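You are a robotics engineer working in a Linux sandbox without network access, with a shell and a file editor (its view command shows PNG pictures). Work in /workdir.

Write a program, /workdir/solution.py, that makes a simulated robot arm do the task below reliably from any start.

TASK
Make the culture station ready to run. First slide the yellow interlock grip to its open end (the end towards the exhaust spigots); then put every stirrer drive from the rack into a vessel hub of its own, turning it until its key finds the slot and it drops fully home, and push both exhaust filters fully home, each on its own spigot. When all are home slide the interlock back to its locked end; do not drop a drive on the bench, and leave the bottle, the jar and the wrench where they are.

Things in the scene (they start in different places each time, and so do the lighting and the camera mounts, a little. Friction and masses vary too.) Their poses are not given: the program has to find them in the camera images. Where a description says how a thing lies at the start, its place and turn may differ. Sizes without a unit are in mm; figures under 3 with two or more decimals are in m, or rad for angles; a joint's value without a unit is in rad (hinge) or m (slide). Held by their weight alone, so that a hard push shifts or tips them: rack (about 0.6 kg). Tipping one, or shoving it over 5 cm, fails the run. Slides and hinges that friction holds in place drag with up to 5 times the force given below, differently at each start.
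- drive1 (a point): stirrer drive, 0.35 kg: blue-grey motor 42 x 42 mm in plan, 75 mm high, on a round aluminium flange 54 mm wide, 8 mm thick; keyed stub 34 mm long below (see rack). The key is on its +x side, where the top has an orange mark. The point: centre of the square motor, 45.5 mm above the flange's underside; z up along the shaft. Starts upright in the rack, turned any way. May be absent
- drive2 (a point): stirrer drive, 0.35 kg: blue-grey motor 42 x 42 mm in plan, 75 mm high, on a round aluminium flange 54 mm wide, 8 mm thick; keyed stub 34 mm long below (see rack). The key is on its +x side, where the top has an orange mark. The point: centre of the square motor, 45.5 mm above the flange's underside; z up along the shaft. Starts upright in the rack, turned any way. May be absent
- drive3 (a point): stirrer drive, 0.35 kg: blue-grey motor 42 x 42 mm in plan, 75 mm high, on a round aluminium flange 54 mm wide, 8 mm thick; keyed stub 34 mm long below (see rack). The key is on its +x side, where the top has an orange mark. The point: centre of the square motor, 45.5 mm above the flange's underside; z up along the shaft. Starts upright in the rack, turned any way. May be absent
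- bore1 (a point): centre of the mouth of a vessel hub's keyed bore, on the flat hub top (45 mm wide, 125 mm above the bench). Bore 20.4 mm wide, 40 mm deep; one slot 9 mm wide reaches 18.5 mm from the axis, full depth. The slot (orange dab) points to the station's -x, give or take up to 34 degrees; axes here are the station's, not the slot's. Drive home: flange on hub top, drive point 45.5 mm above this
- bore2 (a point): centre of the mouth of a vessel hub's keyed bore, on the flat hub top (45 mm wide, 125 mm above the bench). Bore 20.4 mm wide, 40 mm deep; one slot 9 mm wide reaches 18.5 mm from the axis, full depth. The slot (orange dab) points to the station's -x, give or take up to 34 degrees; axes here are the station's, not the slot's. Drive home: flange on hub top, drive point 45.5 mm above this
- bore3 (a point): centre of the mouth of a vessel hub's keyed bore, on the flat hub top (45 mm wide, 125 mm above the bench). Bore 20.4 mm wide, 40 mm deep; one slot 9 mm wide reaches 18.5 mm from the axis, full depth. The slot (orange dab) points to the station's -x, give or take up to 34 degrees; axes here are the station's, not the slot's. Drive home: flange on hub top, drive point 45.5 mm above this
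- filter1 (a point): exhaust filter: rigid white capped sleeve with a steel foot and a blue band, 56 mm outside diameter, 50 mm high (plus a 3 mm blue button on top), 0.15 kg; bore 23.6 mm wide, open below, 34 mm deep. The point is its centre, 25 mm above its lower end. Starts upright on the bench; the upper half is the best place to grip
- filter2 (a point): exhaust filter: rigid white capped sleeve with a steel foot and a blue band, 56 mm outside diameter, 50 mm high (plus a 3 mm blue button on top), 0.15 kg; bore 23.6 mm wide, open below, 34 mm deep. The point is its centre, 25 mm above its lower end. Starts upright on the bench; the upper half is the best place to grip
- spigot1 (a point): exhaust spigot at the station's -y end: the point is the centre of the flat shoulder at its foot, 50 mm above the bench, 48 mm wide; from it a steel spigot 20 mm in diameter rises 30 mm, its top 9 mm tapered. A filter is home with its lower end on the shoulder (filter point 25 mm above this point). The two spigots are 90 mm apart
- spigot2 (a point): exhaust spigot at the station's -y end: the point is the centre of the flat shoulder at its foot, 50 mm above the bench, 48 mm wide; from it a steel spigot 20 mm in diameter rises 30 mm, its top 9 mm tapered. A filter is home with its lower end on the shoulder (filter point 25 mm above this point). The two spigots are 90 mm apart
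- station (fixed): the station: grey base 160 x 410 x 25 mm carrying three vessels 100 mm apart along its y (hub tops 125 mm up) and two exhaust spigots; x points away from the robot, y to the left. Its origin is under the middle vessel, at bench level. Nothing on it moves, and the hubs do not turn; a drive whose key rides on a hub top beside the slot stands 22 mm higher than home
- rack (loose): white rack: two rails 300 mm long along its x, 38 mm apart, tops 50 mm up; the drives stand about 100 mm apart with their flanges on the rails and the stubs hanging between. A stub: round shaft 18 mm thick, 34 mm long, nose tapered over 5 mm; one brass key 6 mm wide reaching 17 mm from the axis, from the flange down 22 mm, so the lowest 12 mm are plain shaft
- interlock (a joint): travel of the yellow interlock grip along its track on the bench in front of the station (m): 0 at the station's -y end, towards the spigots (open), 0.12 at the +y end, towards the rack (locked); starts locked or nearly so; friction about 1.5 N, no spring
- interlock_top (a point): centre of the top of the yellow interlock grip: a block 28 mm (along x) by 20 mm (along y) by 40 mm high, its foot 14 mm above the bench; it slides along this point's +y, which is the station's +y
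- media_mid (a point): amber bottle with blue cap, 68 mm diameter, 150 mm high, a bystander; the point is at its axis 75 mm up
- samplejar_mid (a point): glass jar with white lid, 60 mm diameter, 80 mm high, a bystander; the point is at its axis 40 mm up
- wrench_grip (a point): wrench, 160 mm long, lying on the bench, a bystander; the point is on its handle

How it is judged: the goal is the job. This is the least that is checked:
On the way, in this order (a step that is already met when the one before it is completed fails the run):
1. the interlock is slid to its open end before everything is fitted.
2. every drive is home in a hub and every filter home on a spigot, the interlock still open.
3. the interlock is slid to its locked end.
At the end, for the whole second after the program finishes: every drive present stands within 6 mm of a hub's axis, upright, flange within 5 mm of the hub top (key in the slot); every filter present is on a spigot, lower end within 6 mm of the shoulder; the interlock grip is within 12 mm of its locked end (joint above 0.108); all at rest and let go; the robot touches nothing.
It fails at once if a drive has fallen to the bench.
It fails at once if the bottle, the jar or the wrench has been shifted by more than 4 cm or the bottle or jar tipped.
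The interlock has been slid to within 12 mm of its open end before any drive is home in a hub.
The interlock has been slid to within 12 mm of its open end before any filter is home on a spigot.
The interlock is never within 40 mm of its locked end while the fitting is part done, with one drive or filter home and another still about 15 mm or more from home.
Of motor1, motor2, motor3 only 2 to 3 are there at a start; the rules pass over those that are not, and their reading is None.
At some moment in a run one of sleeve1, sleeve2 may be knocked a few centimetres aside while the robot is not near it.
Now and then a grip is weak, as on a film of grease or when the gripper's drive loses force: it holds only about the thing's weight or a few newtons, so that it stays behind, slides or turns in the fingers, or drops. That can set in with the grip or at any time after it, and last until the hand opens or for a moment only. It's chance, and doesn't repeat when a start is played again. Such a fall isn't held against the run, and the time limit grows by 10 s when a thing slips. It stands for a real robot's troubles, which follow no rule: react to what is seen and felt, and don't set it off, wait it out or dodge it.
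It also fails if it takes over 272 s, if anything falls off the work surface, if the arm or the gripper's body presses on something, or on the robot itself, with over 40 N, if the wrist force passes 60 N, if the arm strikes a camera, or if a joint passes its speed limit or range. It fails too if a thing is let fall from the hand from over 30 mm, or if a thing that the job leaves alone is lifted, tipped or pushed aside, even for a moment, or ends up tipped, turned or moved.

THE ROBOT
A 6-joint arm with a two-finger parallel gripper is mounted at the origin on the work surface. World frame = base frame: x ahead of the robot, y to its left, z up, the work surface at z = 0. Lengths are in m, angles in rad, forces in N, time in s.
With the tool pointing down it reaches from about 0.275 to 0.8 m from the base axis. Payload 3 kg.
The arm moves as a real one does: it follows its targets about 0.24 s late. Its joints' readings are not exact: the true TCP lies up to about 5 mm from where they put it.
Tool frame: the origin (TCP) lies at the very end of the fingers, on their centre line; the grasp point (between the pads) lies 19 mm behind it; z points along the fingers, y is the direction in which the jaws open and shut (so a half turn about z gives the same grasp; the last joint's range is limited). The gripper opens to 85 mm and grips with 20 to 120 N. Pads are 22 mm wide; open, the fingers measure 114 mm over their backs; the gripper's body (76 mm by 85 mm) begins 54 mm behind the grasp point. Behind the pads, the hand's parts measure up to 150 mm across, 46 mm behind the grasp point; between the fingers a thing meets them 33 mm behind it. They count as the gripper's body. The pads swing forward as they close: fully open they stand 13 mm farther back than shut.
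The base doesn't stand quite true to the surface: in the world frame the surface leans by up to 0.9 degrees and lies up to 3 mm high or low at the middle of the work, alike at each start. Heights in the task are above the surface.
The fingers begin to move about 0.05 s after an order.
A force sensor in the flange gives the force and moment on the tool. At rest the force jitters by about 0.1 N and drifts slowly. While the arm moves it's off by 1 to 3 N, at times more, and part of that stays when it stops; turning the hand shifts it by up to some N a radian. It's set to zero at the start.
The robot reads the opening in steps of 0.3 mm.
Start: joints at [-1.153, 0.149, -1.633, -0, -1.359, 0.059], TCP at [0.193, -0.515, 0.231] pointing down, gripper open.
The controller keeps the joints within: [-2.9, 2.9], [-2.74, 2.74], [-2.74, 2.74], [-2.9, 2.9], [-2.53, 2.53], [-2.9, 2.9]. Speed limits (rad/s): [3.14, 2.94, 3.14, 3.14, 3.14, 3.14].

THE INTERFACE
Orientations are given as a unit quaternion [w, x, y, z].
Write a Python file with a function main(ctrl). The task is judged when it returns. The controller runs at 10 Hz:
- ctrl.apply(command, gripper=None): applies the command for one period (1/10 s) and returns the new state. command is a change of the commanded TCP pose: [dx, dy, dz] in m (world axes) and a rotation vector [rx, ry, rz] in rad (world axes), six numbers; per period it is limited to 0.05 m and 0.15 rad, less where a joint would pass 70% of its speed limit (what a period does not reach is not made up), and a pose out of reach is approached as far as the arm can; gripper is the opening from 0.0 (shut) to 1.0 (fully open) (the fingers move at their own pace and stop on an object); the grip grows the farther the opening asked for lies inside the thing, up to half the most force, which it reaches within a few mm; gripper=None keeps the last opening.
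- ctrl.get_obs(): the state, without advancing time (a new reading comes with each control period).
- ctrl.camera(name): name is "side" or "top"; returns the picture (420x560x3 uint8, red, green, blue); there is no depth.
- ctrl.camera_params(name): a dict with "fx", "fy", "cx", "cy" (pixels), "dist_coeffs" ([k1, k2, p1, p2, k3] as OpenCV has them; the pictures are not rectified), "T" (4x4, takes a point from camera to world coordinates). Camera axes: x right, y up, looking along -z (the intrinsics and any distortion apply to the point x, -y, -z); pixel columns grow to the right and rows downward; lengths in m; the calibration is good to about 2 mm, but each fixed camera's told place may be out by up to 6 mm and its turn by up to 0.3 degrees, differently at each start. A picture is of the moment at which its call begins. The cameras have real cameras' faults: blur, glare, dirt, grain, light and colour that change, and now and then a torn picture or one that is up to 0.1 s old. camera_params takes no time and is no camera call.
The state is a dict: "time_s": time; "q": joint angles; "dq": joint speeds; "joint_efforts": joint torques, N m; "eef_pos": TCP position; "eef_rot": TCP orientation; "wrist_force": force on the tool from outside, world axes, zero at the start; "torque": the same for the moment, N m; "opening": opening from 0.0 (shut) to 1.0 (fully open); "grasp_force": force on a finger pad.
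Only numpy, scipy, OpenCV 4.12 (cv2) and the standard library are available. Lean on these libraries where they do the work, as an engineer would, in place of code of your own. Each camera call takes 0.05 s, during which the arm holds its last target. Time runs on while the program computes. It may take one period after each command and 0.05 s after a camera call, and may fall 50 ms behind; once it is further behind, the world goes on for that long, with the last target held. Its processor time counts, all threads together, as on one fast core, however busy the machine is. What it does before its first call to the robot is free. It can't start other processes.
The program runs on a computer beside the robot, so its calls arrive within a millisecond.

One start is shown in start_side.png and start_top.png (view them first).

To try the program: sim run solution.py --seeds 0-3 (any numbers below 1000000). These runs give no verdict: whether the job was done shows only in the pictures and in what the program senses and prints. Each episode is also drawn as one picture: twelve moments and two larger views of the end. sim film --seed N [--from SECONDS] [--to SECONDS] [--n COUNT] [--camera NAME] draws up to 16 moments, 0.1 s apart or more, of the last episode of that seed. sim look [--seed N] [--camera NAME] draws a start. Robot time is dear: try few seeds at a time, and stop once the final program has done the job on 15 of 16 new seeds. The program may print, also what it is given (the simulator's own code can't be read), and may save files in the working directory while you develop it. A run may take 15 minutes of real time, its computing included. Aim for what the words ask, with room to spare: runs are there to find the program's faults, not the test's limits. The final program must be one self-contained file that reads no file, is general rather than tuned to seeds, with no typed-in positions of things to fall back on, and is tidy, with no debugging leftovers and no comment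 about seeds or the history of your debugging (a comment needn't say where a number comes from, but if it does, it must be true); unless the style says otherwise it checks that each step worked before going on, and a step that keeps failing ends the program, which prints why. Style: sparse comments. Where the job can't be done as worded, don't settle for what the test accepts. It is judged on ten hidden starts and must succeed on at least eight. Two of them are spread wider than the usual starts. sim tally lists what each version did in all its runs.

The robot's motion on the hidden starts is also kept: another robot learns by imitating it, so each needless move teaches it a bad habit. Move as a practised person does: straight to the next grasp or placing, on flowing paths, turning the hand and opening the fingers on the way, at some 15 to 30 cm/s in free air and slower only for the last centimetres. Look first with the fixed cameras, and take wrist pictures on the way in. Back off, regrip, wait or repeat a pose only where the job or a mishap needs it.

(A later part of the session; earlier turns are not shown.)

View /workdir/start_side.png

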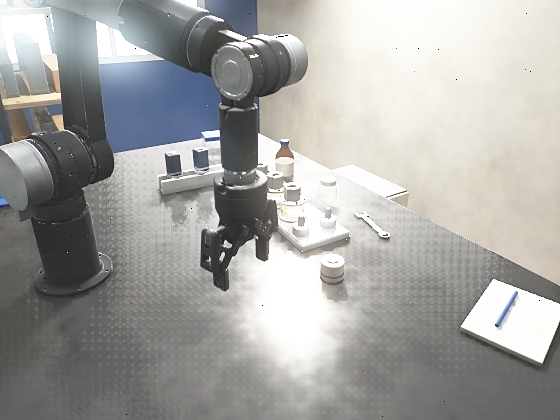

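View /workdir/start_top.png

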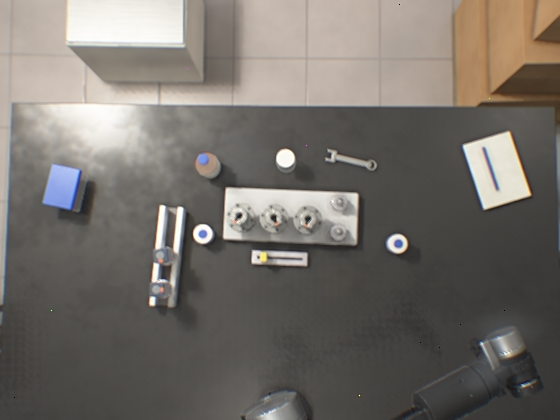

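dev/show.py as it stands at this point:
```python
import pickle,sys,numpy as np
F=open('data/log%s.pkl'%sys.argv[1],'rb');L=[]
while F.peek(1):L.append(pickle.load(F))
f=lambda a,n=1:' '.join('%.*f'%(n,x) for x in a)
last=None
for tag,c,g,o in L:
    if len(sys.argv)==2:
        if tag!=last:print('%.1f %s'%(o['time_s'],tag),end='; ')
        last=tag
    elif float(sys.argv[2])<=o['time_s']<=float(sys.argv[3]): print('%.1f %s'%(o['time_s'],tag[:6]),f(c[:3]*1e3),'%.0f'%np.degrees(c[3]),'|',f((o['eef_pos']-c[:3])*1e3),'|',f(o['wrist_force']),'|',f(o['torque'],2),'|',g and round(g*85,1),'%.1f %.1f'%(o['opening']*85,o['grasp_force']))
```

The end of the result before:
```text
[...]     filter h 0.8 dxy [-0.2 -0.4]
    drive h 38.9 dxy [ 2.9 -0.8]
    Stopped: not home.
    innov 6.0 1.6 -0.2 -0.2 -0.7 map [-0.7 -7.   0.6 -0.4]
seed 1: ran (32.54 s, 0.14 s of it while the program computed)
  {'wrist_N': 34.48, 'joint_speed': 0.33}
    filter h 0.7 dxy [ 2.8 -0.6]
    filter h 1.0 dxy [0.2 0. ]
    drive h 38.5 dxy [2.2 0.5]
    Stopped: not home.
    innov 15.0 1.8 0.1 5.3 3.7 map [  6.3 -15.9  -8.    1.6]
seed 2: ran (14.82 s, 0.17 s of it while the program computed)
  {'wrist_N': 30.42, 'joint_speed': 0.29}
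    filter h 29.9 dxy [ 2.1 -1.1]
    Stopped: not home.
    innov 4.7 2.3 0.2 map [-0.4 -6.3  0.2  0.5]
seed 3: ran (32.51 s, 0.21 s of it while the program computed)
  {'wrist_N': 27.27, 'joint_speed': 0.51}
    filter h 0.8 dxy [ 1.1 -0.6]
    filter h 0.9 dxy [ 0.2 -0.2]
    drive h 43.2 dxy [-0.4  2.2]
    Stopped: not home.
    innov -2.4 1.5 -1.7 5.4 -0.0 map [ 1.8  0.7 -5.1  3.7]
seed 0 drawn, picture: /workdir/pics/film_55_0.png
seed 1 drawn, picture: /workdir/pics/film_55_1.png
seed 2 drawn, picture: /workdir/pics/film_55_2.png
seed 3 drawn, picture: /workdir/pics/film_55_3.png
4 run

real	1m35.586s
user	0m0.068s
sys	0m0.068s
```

```bash
cd /workdir; python3 dev/show.py 2; echo; python3 dev/show.py 2 4.5 15; python3 dev/show.py 3; echo; python3 dev/show.py 3 27 33
```

View /workdir/pics/film_55_3.png

```text
0.7 slide_interlock; 3.5 settle; 3.8 pinch; 5.0 slide_interlock; 7.7 reach_for; 10.1 settle; 10.3 pinch; 11.4 carry; 13.0 lower; 
4.6 pinch 454.9 4.9 32.0 -5 | 0.0 -0.2 0.6 | 0.5 1.6 1.3 | -0.03 -0.00 0.00 | 29.6 29.7 0.0
4.7 pinch 454.9 4.9 32.0 -5 | 0.1 -0.5 0.6 | -1.1 -5.2 6.4 | -1.28 0.22 -0.04 | 26.6 26.9 3.3
4.8 pinch 454.9 4.9 32.0 -5 | 0.1 -1.6 0.8 | -6.4 -26.2 20.2 | -5.22 1.48 -0.08 | 21.6 22.3 13.6
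4.9 pinch 454.9 4.9 32.0 -5 | 0.2 -2.3 0.8 | -7.3 -21.9 18.1 | -4.46 1.53 -0.13 | 20.8 21.1 11.9
5.0 slide_ 454.8 3.7 32.0 -5 | 0.2 -1.1 0.8 | -7.5 -21.9 18.4 | -4.50 1.52 -0.10 | 20.8 21.1 12.0
5.1 slide_ 454.4 -1.1 32.0 -5 | 0.6 3.7 0.8 | -7.5 -21.7 18.6 | -4.50 1.51 -0.11 | 20.8 21.1 12.0
5.2 slide_ 453.6 -10.7 32.0 -5 | 1.4 13.1 0.7 | -6.4 -13.5 12.7 | -2.92 1.27 -0.13 | 20.8 21.1 7.9
5.3 slide_ 452.5 -24.0 32.0 -5 | 2.1 23.7 0.3 | 0.4 8.9 6.5 | 1.35 -0.01 -0.06 | 20.8 20.8 3.4
5.4 slide_ 451.3 -38.4 32.0 -5 | 2.8 30.8 -0.1 | -0.2 9.7 5.8 | 1.37 -0.06 -0.08 | 20.8 20.8 3.4
5.5 slide_ 450.1 -52.8 32.0 -5 | 3.0 34.3 -0.7 | 1.2 8.3 6.0 | 1.37 -0.16 -0.06 | 20.8 20.8 3.5
5.6 slide_ 448.9 -67.3 32.0 -5 | 3.0 35.7 -1.2 | 0.1 9.5 6.4 | 1.36 -0.12 -0.09 | 20.8 20.8 3.5
5.7 slide_ 447.7 -81.7 32.0 -5 | 3.0 36.3 -1.3 | 1.4 8.1 6.0 | 1.36 -0.13 -0.08 | 20.8 20.8 3.5
5.8 slide_ 446.7 -95.0 32.0 -5 | 2.7 35.4 -1.5 | 2.9 8.0 6.9 | 1.31 -0.46 -0.09 | 20.8 20.8 3.5
5.9 slide_ 445.9 -104.6 32.0 -5 | 2.0 31.2 -1.6 | 6.1 7.1 3.1 | 1.23 -1.09 -0.11 | 20.8 20.8 3.5
6.0 slide_ 445.5 -109.4 32.0 -5 | 0.3 23.6 -1.7 | 5.8 8.0 0.9 | 1.19 -1.17 -0.12 | 20.8 20.8 3.4
6.1 slide_ 445.4 -110.6 32.0 -5 | -1.0 15.2 -1.8 | 5.1 7.8 1.9 | 1.16 -1.07 -0.11 | 20.8 20.8 3.4
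6.2 slide_ 445.3 -111.7 32.0 -5 | -1.5 10.1 -1.9 | 4.6 8.1 3.7 | 1.21 -0.78 -0.09 | 20.8 20.8 3.3
6.3 slide_ 445.2 -112.8 32.0 -5 | -1.7 7.6 -1.9 | 4.5 6.9 3.3 | 1.22 -0.74 -0.09 | 20.8 20.8 3.3
6.4 slide_ 445.1 -113.9 32.0 -5 | -1.8 6.6 -1.9 | 4.2 7.8 3.3 | 1.22 -0.74 -0.10 | 20.8 20.8 3.3
6.5 slide_ 445.0 -115.0 32.0 -5 | -1.8 6.1 -1.9 | 3.4 7.9 3.7 | 1.23 -0.68 -0.10 | 20.8 20.8 3.3
6.6 slide_ 444.9 -116.1 32.0 -5 | -1.8 5.9 -1.9 | 3.3 7.6 3.7 | 1.24 -0.63 -0.09 | 20.8 20.8 3.3
6.7 slide_ 444.8 -117.2 32.0 -5 | -1.8 5.9 -1.9 | 2.9 8.0 4.2 | 1.24 -0.56 -0.09 | 20.8 20.8 3.3
6.8 slide_ 444.7 -118.3 32.0 -5 | -1.8 5.8 -1.9 | 3.2 8.2 4.6 | 1.26 -0.49 -0.09 | 20.8 20.8 3.3
6.9 slide_ 444.6 -119.4 32.0 -5 | -1.8 5.8 -1.9 | 2.9 8.0 5.8 | 1.25 -0.42 -0.09 | 20.8 20.8 3.3
7.0 slide_ 444.5 -120.5 32.0 -5 | -1.8 5.8 -1.9 | 2.0 8.0 5.8 | 1.25 -0.36 -0.07 | 20.8 20.8 3.3
7.1 slide_ 444.5 -121.6 32.0 -5 | -1.8 5.8 -1.9 | 1.8 8.0 5.9 | 1.27 -0.29 -0.08 | 20.8 20.8 3.3
7.2 slide_ 444.4 -122.7 32.0 -5 | -1.8 5.8 -1.9 | 1.3 8.5 6.7 | 1.28 -0.22 -0.08 | 20.8 20.8 3.3
7.3 slide_ 444.3 -123.8 32.0 -5 | -1.9 5.8 -2.0 | 0.9 7.9 7.2 | 1.27 -0.25 -0.09 | 20.8 20.8 3.3
7.4 slide_ 444.2 -124.9 32.0 -5 | -1.8 5.8 -2.0 | 0.6 8.8 6.9 | 1.28 -0.15 -0.08 | 20.8 20.8 3.3
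7.5 slide_ 444.1 -125.9 32.0 -5 | -1.7 6.6 -2.0 | -1.5 14.3 11.6 | 2.39 0.27 -0.10 | 20.8 20.8 6.1
7.6 slide_ 442.4 -118.3 32.0 -5 | -0.2 -1.8 -2.1 | 0.2 2.2 0.3 | 0.02 -0.05 -0.01 | 34.0 26.6 0.0
7.7 reach_ 442.4 -118.3 33.7 -5 | -0.3 -2.1 -3.9 | -0.2 1.3 -0.0 | -0.01 -0.02 -0.02 | 34.0 34.0 0.0
7.8 reach_ 442.4 -118.3 40.5 -5 | -1.0 -2.0 -10.6 | -0.7 1.4 -0.5 | -0.01 0.00 -0.00 | 34.0 34.0 0.0
7.9 reach_ 442.4 -118.3 54.1 -5 | -2.0 -1.3 -21.7 | -0.2 1.0 -0.6 | 0.02 -0.01 -0.01 | 34.0 34.0 0.0
8.0 reach_ 443.1 -120.1 72.8 -5 | -3.7 0.9 -33.3 | -0.4 1.3 -0.7 | 0.00 0.01 -0.00 | 34.0 34.0 0.0
8.1 reach_ 445.7 -127.2 93.2 -8 | -5.0 7.7 -40.4 | -0.3 1.5 0.6 | -0.00 -0.00 -0.02 | 34.0 34.0 0.0
8.2 reach_ 451.0 -141.4 111.9 -12 | -7.6 20.3 -42.1 | -0.8 0.9 -0.5 | 0.06 -0.00 -0.01 | 34.0 34.0 0.0
8.3 reach_ 458.2 -161.0 125.5 -19 | -11.5 33.4 -37.4 | -0.4 1.9 -0.3 | 0.03 0.01 0.01 | 34.0 34.0 0.0
8.4 reach_ 466.1 -182.3 132.3 -25 | -14.1 42.7 -26.8 | 0.7 0.8 -0.7 | 0.04 0.02 0.01 | 85.0 39.8 0.0
8.5 reach_ 474.0 -203.6 134.0 -32 | -14.3 47.2 -11.6 | 0.6 0.7 0.6 | 0.01 0.01 0.00 | 85.0 54.6 0.0
8.6 reach_ 481.9 -224.9 134.0 -39 | -14.2 49.3 -1.1 | -0.0 1.0 -0.4 | -0.01 -0.00 -0.01 | 85.0 68.8 0.0
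8.7 reach_ 489.8 -246.3 134.0 -46 | -14.8 50.4 3.4 | 2.1 0.9 -1.6 | 0.00 0.02 -0.00 | 85.0 82.2 0.0
8.8 reach_ 497.7 -267.6 134.0 -53 | -15.1 50.9 5.4 | -0.3 0.4 0.1 | 0.00 0.00 -0.02 | 85.0 85.0 0.0
8.9 reach_ 505.6 -288.9 134.0 -60 | -15.3 51.0 6.4 | -0.2 1.1 -0.6 | 0.00 -0.00 -0.01 | 85.0 85.0 0.0
9.0 reach_ 513.5 -310.2 132.4 -67 | -15.2 51.1 8.6 | -0.7 -0.6 -0.7 | 0.02 -0.00 -0.01 | 85.0 85.0 0.0
9.2 reach_ 521.4 -331.5 126.2 -74 | -12.0 42.1 14.3 | 0.5 0.3 -0.7 | -0.01 -0.00 -0.01 | 85.0 85.0 0.0
9.3 reach_ 529.3 -352.9 113.6 -81 | -13.8 46.2 24.8 | 0.3 -0.1 -0.4 | 0.02 0.03 0.01 | 85.0 85.0 0.0
9.4 reach_ 536.6 -372.4 96.3 -87 | -11.1 38.9 33.2 | 0.4 0.2 1.2 | -0.01 0.01 0.01 | 85.0 85.0 0.0
9.5 reach_ 541.8 -386.6 77.5 -92 | -12.1 38.0 42.8 | -0.9 -1.2 -0.6 | 0.03 0.03 0.01 | 85.0 85.0 0.0
9.6 reach_ 544.5 -393.7 58.7 -94 | -8.8 29.3 48.4 | -0.5 -1.2 1.3 | -0.00 -0.01 -0.01 | 85.0 85.0 0.0
9.7 reach_ 545.1 -395.5 41.4 -95 | -4.5 17.8 48.9 | 0.7 -1.9 0.1 | -0.01 -0.00 0.01 | 85.0 85.0 0.0
9.8 reach_ 545.1 -395.5 28.8 -95 | -1.7 9.3 43.4 | 0.5 -1.7 -0.7 | -0.01 -0.01 0.01 | 85.0 85.0 0.0
9.9 reach_ 545.1 -395.5 22.6 -95 | -0.3 4.7 32.7 | -1.2 -1.7 0.2 | 0.00 -0.01 0.01 | 85.0 85.0 0.0
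10.0 reach_ 545.1 -395.5 21.0 -95 | 0.1 2.4 19.5 | -0.6 0.4 0.7 | 0.01 0.01 0.01 | 85.0 85.0 0.0
10.1 settle 545.1 -395.5 21.0 -95 | 0.1 1.5 9.7 | 0.0 -1.3 -0.4 | 0.01 0.00 0.02 | 85.0 85.0 0.0
10.2 settle 545.1 -395.5 21.0 -95 | 0.1 0.8 4.8 | -0.2 -1.1 0.1 | 0.02 0.01 0.01 | 85.0 85.0 0.0
10.3 pinch 545.1 -395.5 21.0 -95 | 0.2 0.3 2.8 | 0.1 -1.0 -0.4 | 0.03 0.01 0.01 | 82.0 82.2 0.0
10.4 pinch 545.1 -395.5 21.0 -95 | 0.2 0.0 1.9 | -0.4 -0.9 0.1 | 0.02 0.00 0.01 | 79.0 79.2 0.0
10.5 pinch 545.1 -395.5 21.0 -95 | 0.2 -0.1 1.3 | -0.6 -0.8 -0.3 | 0.01 0.00 0.02 | 76.0 76.1 0.0
10.6 pinch 545.1 -395.5 21.0 -95 | 0.1 -0.1 1.0 | -0.3 -0.9 0.0 | 0.02 0.00 0.02 | 73.0 73.1 0.0
10.7 pinch 545.1 -395.5 21.0 -95 | 0.1 -0.1 0.8 | 0.2 -0.5 -0.1 | 0.02 -0.01 0.01 | 70.0 70.1 0.0
10.8 pinch 545.1 -395.5 21.0 -95 | 0.1 -0.1 0.7 | -0.0 -0.9 -0.0 | 0.02 -0.01 0.02 | 67.0 67.3 0.0
10.9 pinch 545.1 -395.5 21.0 -95 | 0.0 -0.1 0.6 | 0.1 -1.3 0.1 | 0.02 0.01 0.02 | 64.0 64.2 0.0
11.0 pinch 545.1 -395.5 21.0 -95 | 0.1 -0.1 0.6 | 0.0 -1.2 0.2 | 0.02 -0.01 0.03 | 61.0 61.2 0.0
11.1 pinch 545.1 -395.5 21.0 -95 | 0.0 -0.1 0.6 | 0.0 -1.2 0.2 | 0.02 0.00 0.01 | 58.0 58.1 0.0
11.2 pinch 545.1 -395.5 21.0 -95 | 0.1 -0.2 0.7 | -1.1 -0.5 4.7 | 0.13 0.18 0.01 | 55.0 55.3 11.4
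11.3 pinch 545.1 -395.5 21.0 -95 | 0.5 -0.5 1.0 | -2.0 -0.3 6.6 | 0.20 0.34 0.03 | 52.0 54.1 61.7
11.4 carry 545.1 -395.5 22.8 -95 | 0.7 -0.5 -0.8 | -1.0 -1.2 2.6 | 0.07 0.17 0.01 | 52.0 54.1 62.5
11.5 carry 545.1 -395.5 30.1 -95 | 0.7 -0.5 -8.0 | -0.9 -1.1 2.5 | 0.06 0.18 0.03 | 52.0 54.1 62.5
11.6 carry 545.1 -395.5 44.7 -95 | 0.6 -0.5 -22.6 | 0.9 -1.7 1.8 | -0.06 -0.09 0.03 | 52.0 54.1 62.5
11.7 carry 546.0 -393.5 64.7 -94 | -2.2 -1.4 -38.9 | -0.2 -0.3 -2.2 | 0.01 0.01 0.02 | 52.0 54.1 63.3
11.8 carry 549.7 -385.3 86.5 -92 | -6.1 -9.5 -46.6 | -0.6 -1.6 -2.4 | 0.02 -0.02 0.01 | 52.0 54.1 63.3
11.9 carry 556.9 -368.8 108.3 -87 | -12.3 -26.2 -47.9 | -1.0 -1.6 -1.4 | -0.06 0.02 0.01 | 52.0 54.1 63.3
12.0 carry 566.8 -346.3 128.3 -80 | -18.6 -42.2 -46.4 | -0.5 -1.8 -2.3 | -0.05 0.03 0.02 | 52.0 54.1 63.3
12.1 carry 577.6 -321.7 141.7 -73 | -22.8 -53.0 -38.9 | 0.2 -1.3 -2.9 | -0.03 0.01 0.01 | 52.0 54.1 63.3
12.2 carry 588.5 -297.1 143.9 -65 | -24.6 -58.6 -22.7 | 1.4 -2.1 -1.1 | -0.02 0.00 0.01 | 52.0 54.1 63.3
12.3 carry 598.4 -274.5 135.8 -59 | -24.2 -59.1 -1.5 | -0.1 -0.7 -0.7 | 0.00 0.02 0.01 | 52.0 54.1 63.3
12.4 carry 605.6 -258.1 123.3 -54 | -19.4 -53.3 17.2 | -0.0 0.7 -0.5 | 0.02 -0.04 -0.00 | 52.0 54.1 63.2
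12.5 carry 609.2 -249.9 113.3 -51 | -13.2 -40.5 27.0 | 0.2 -1.2 -1.2 | 0.07 -0.01 0.01 | 52.0 54.1 63.3
12.6 carry 610.1 -247.8 108.3 -51 | -6.3 -26.1 28.1 | -0.2 -0.6 0.0 | 0.05 -0.03 0.01 | 52.0 54.1 63.2
12.7 carry 610.1 -247.8 107.0 -51 | -1.4 -15.6 23.4 | 1.7 -0.4 -0.6 | 0.06 -0.01 0.00 | 52.0 54.1 63.2
12.8 carry 610.1 -247.8 107.0 -51 | 0.5 -9.3 15.6 | 0.0 0.8 -0.8 | 0.03 -0.01 -0.01 | 55.1 55.1 17.1
12.9 carry 610.1 -247.8 107.0 -51 | 0.3 -5.0 8.3 | -0.2 -0.2 -1.4 | 0.02 0.02 0.00 | 55.2 55.3 13.4
13.0 lower 610.1 -247.8 104.0 -51 | 0.1 -2.6 7.3 | 0.2 0.3 -1.3 | 0.01 0.01 0.01 | 55.2 55.3 13.3
13.1 lower 610.1 -247.8 101.0 -51 | 0.3 -1.4 7.7 | 0.1 -0.0 -0.8 | 0.02 -0.00 0.00 | 55.1 55.3 13.3
13.2 lower 610.1 -247.8 98.0 -51 | 0.4 -0.7 7.9 | -0.1 0.1 -1.3 | 0.01 0.01 0.00 | 55.1 55.3 13.3
13.3 lower 610.1 -247.8 95.0 -51 | 0.2 -0.3 7.6 | 0.4 0.2 -1.2 | -0.00 0.01 0.00 | 55.1 55.3 13.3
13.4 lower 610.1 -247.8 92.0 -51 | 1.0 -0.5 8.9 | -2.1 -3.9 17.3 | -0.74 0.60 0.03 | 55.1 55.3 14.6
13.5 lower 610.1 -247.8 99.9 -51 | 2.1 -1.1 -0.1 | -0.2 -2.4 17.3 | -0.55 0.24 0.01 | 55.1 55.3 15.1
0.7 slide_interlock; 3.5 settle; 3.8 pinch; 5.0 slide_interlock; 7.2 reach_for; 9.7 settle; 9.9 pinch; 11.0 carry; 13.2 lower; 15.0 release; 15.2 reach_for; 18.0 settle; 18.3 pinch; 19.0 carry; 21.9 lower; 23.6 release; 23.8 reach_for; 27.0 settle; 27.2 pinch; 27.9 carry; 31.0 lower; 
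27.0 settle 424.2 343.1 92.0 -41 | 0.6 -0.7 8.0 | -0.5 -0.0 -0.9 | 0.02 0.01 -0.00 | 60.2 60.2 0.0
27.1 settle 424.2 343.1 92.0 -41 | 0.4 -0.4 4.1 | -0.3 -0.2 -0.9 | 0.02 -0.00 0.00 | 60.2 60.2 0.0
27.2 pinch 424.2 343.1 92.0 -41 | 0.4 -0.2 2.5 | -0.5 -0.4 -0.8 | 0.02 0.00 0.01 | 57.2 57.4 0.0
27.3 pinch 424.2 343.1 92.0 -41 | 0.3 -0.0 1.7 | -0.9 -0.5 -0.8 | 0.02 0.02 -0.01 | 54.2 54.3 0.0
27.4 pinch 424.2 343.1 92.0 -41 | 0.3 -0.1 1.2 | -1.0 -0.5 -0.8 | -0.00 0.02 -0.01 | 51.2 51.3 0.0
27.5 pinch 424.2 343.1 92.0 -41 | 0.2 -0.1 1.0 | -1.0 -0.1 -0.7 | 0.02 0.01 -0.01 | 48.2 48.2 0.0
27.6 pinch 424.2 343.1 92.0 -41 | 0.1 -0.1 0.8 | -0.7 -0.3 -0.8 | 0.01 0.00 -0.01 | 45.2 45.4 0.0
27.7 pinch 424.2 343.1 92.0 -41 | 0.1 -0.1 0.7 | -1.8 -1.7 4.6 | -0.16 0.22 0.02 | 42.2 42.4 8.0
27.8 pinch 424.2 343.1 92.0 -41 | 0.2 -0.1 0.9 | -2.4 -1.2 17.3 | -0.11 0.33 -0.01 | 38.0 41.6 59.0
27.9 carry 424.2 343.1 93.8 -41 | 0.2 -0.1 -0.8 | -2.3 -1.4 18.6 | -0.15 0.35 -0.02 | 38.0 41.6 59.0
28.0 carry 424.2 343.1 100.8 -41 | 0.2 -0.1 -7.8 | -2.2 -1.2 18.4 | -0.14 0.34 -0.02 | 38.0 41.6 59.0
28.1 carry 424.2 343.1 114.8 -41 | 0.2 -0.1 -21.8 | 0.1 0.7 16.5 | 0.30 -0.13 -0.00 | 38.0 41.6 58.7
28.2 carry 424.2 343.1 134.0 -41 | -2.3 -2.4 -39.5 | -1.0 -0.6 -5.9 | 0.00 0.05 -0.01 | 38.0 41.4 60.1
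28.3 carry 424.2 343.1 155.0 -41 | -3.8 -4.0 -48.9 | -1.3 -0.1 -6.0 | -0.01 0.05 -0.00 | 38.0 41.4 60.1
28.4 carry 424.2 343.1 176.0 -41 | -1.4 -2.1 -49.7 | 0.1 0.3 -3.6 | 0.05 -0.04 -0.01 | 38.0 41.4 60.1
28.5 carry 424.9 341.5 197.0 -40 | -1.2 0.0 -50.7 | 0.4 1.4 -4.1 | 0.01 -0.01 0.01 | 38.0 41.4 60.1
28.6 carry 427.9 335.1 218.0 -38 | -4.0 6.2 -51.7 | -0.1 -0.5 -5.0 | 0.02 -0.00 -0.00 | 38.0 41.4 60.1
28.7 carry 434.0 322.3 237.3 -33 | -10.2 18.7 -50.4 | -1.2 0.5 -4.1 | 0.04 0.00 -0.01 | 38.0 41.4 60.1
28.8 carry 442.2 304.6 251.2 -27 | -16.8 32.2 -44.1 | -1.5 1.0 -3.7 | 0.12 0.05 -0.00 | 38.0 41.4 60.1
28.9 carry 451.2 285.3 258.2 -20 | -20.7 41.2 -32.7 | -1.2 0.8 -4.3 | 0.07 0.05 -0.01 | 38.0 41.4 60.1
29.0 carry 460.3 266.0 260.0 -12 | -22.5 45.8 -20.2 | 0.3 0.2 -4.1 | 0.07 0.03 0.01 | 38.0 41.4 60.1
29.1 carry 469.3 246.8 260.0 -5 | -23.2 47.8 -11.3 | -0.6 0.2 -3.0 | 0.04 0.02 -0.00 | 38.0 41.4 60.1
29.2 carry 478.3 227.5 260.0 2 | -23.2 48.9 -6.5 | -2.4 -0.3 -3.9 | 0.02 0.02 0.00 | 38.0 41.4 60.1
29.3 carry 487.3 208.2 260.0 9 | -22.6 49.7 -3.6 | -1.0 0.8 -1.8 | 0.01 0.01 -0.00 | 38.0 41.4 60.1
29.4 carry 496.3 188.9 260.0 16 | -22.1 50.1 -2.0 | -1.0 0.1 -2.4 | 0.02 0.00 -0.01 | 38.0 41.4 60.1
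29.5 carry 505.3 169.6 260.0 23 | -22.0 50.3 -1.7 | -2.5 -0.6 -3.6 | 0.02 0.01 0.01 | 38.0 41.4 60.1
29.6 carry 514.3 150.4 260.0 30 | -22.6 50.0 -2.0 | -1.7 1.0 -3.8 | 0.03 0.00 0.01 | 38.0 41.4 60.1
29.7 carry 523.4 131.1 260.0 37 | -23.0 49.9 -0.8 | -1.3 -0.5 -4.3 | -0.00 0.02 -0.00 | 38.0 41.4 60.1
29.8 carry 532.4 111.8 260.0 44 | -22.6 50.1 1.7 | -2.3 -0.2 -4.6 | 0.01 0.03 0.01 | 38.0 41.4 60.1
29.9 carry 541.4 92.5 260.0 52 | -22.3 50.3 2.3 | 0.5 -1.6 -2.9 | 0.00 0.04 0.00 | 38.0 41.4 60.1
30.0 carry 550.4 73.3 260.0 59 | -22.2 50.4 2.2 | -2.3 -0.5 -3.0 | 0.01 0.03 0.01 | 38.0 41.1 72.1
30.1 carry 559.4 54.0 258.5 66 | -22.0 50.5 3.7 | -1.3 0.5 -5.3 | 0.13 -0.05 -0.02 | 38.0 41.1 67.2
30.2 carry 568.4 34.7 252.6 73 | -21.7 50.6 9.2 | -1.8 -1.4 -3.4 | 0.01 0.02 0.02 | 38.0 41.1 67.0
30.3 carry 577.4 15.4 240.9 80 | -22.2 50.6 18.9 | -3.0 -2.2 -3.2 | -0.01 0.00 0.00 | 38.0 41.1 67.0
30.4 carry 585.7 -2.2 226.1 86 | -22.9 48.8 28.1 | -2.5 -2.8 -3.4 | -0.01 0.06 0.01 | 38.0 41.1 67.0
30.5 carry 591.7 -15.1 214.4 91 | -19.6 43.2 30.2 | -2.2 -1.2 -4.4 | -0.02 0.00 0.01 | 38.0 41.1 67.0
30.6 carry 594.7 -21.5 208.5 94 | -14.8 32.8 24.2 | -2.1 -3.2 -3.2 | -0.04 -0.01 0.02 | 38.0 41.1 67.0
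30.7 carry 595.5 -23.1 207.0 94 | -9.8 21.3 15.3 | -0.7 -2.0 -2.8 | -0.06 -0.02 0.03 | 38.0 41.1 67.0
30.8 carry 595.5 -23.1 207.0 94 | -6.4 12.9 8.1 | -2.1 -1.7 -3.3 | -0.07 -0.00 0.02 | 41.1 41.4 50.1
30.9 carry 595.5 -23.1 207.0 94 | -4.4 8.5 4.8 | -2.1 -1.9 -0.5 | -0.00 0.02 0.02 | 42.2 42.1 0.0
31.0 lower 595.5 -23.1 204.0 94 | -2.3 5.6 6.7 | -3.4 -0.9 3.7 | 0.03 0.44 0.01 | 42.2 42.1 3.2
31.1 lower 595.4 -23.1 203.2 94 | -1.0 3.2 7.0 | -4.2 -1.7 14.5 | 0.01 0.89 0.02 | 41.8 42.1 9.0
31.2 lower 595.4 -23.1 209.2 94 | -0.3 2.2 0.6 | -5.7 -1.9 19.4 | -0.01 1.23 0.04 | 41.8 42.1 11.2
```

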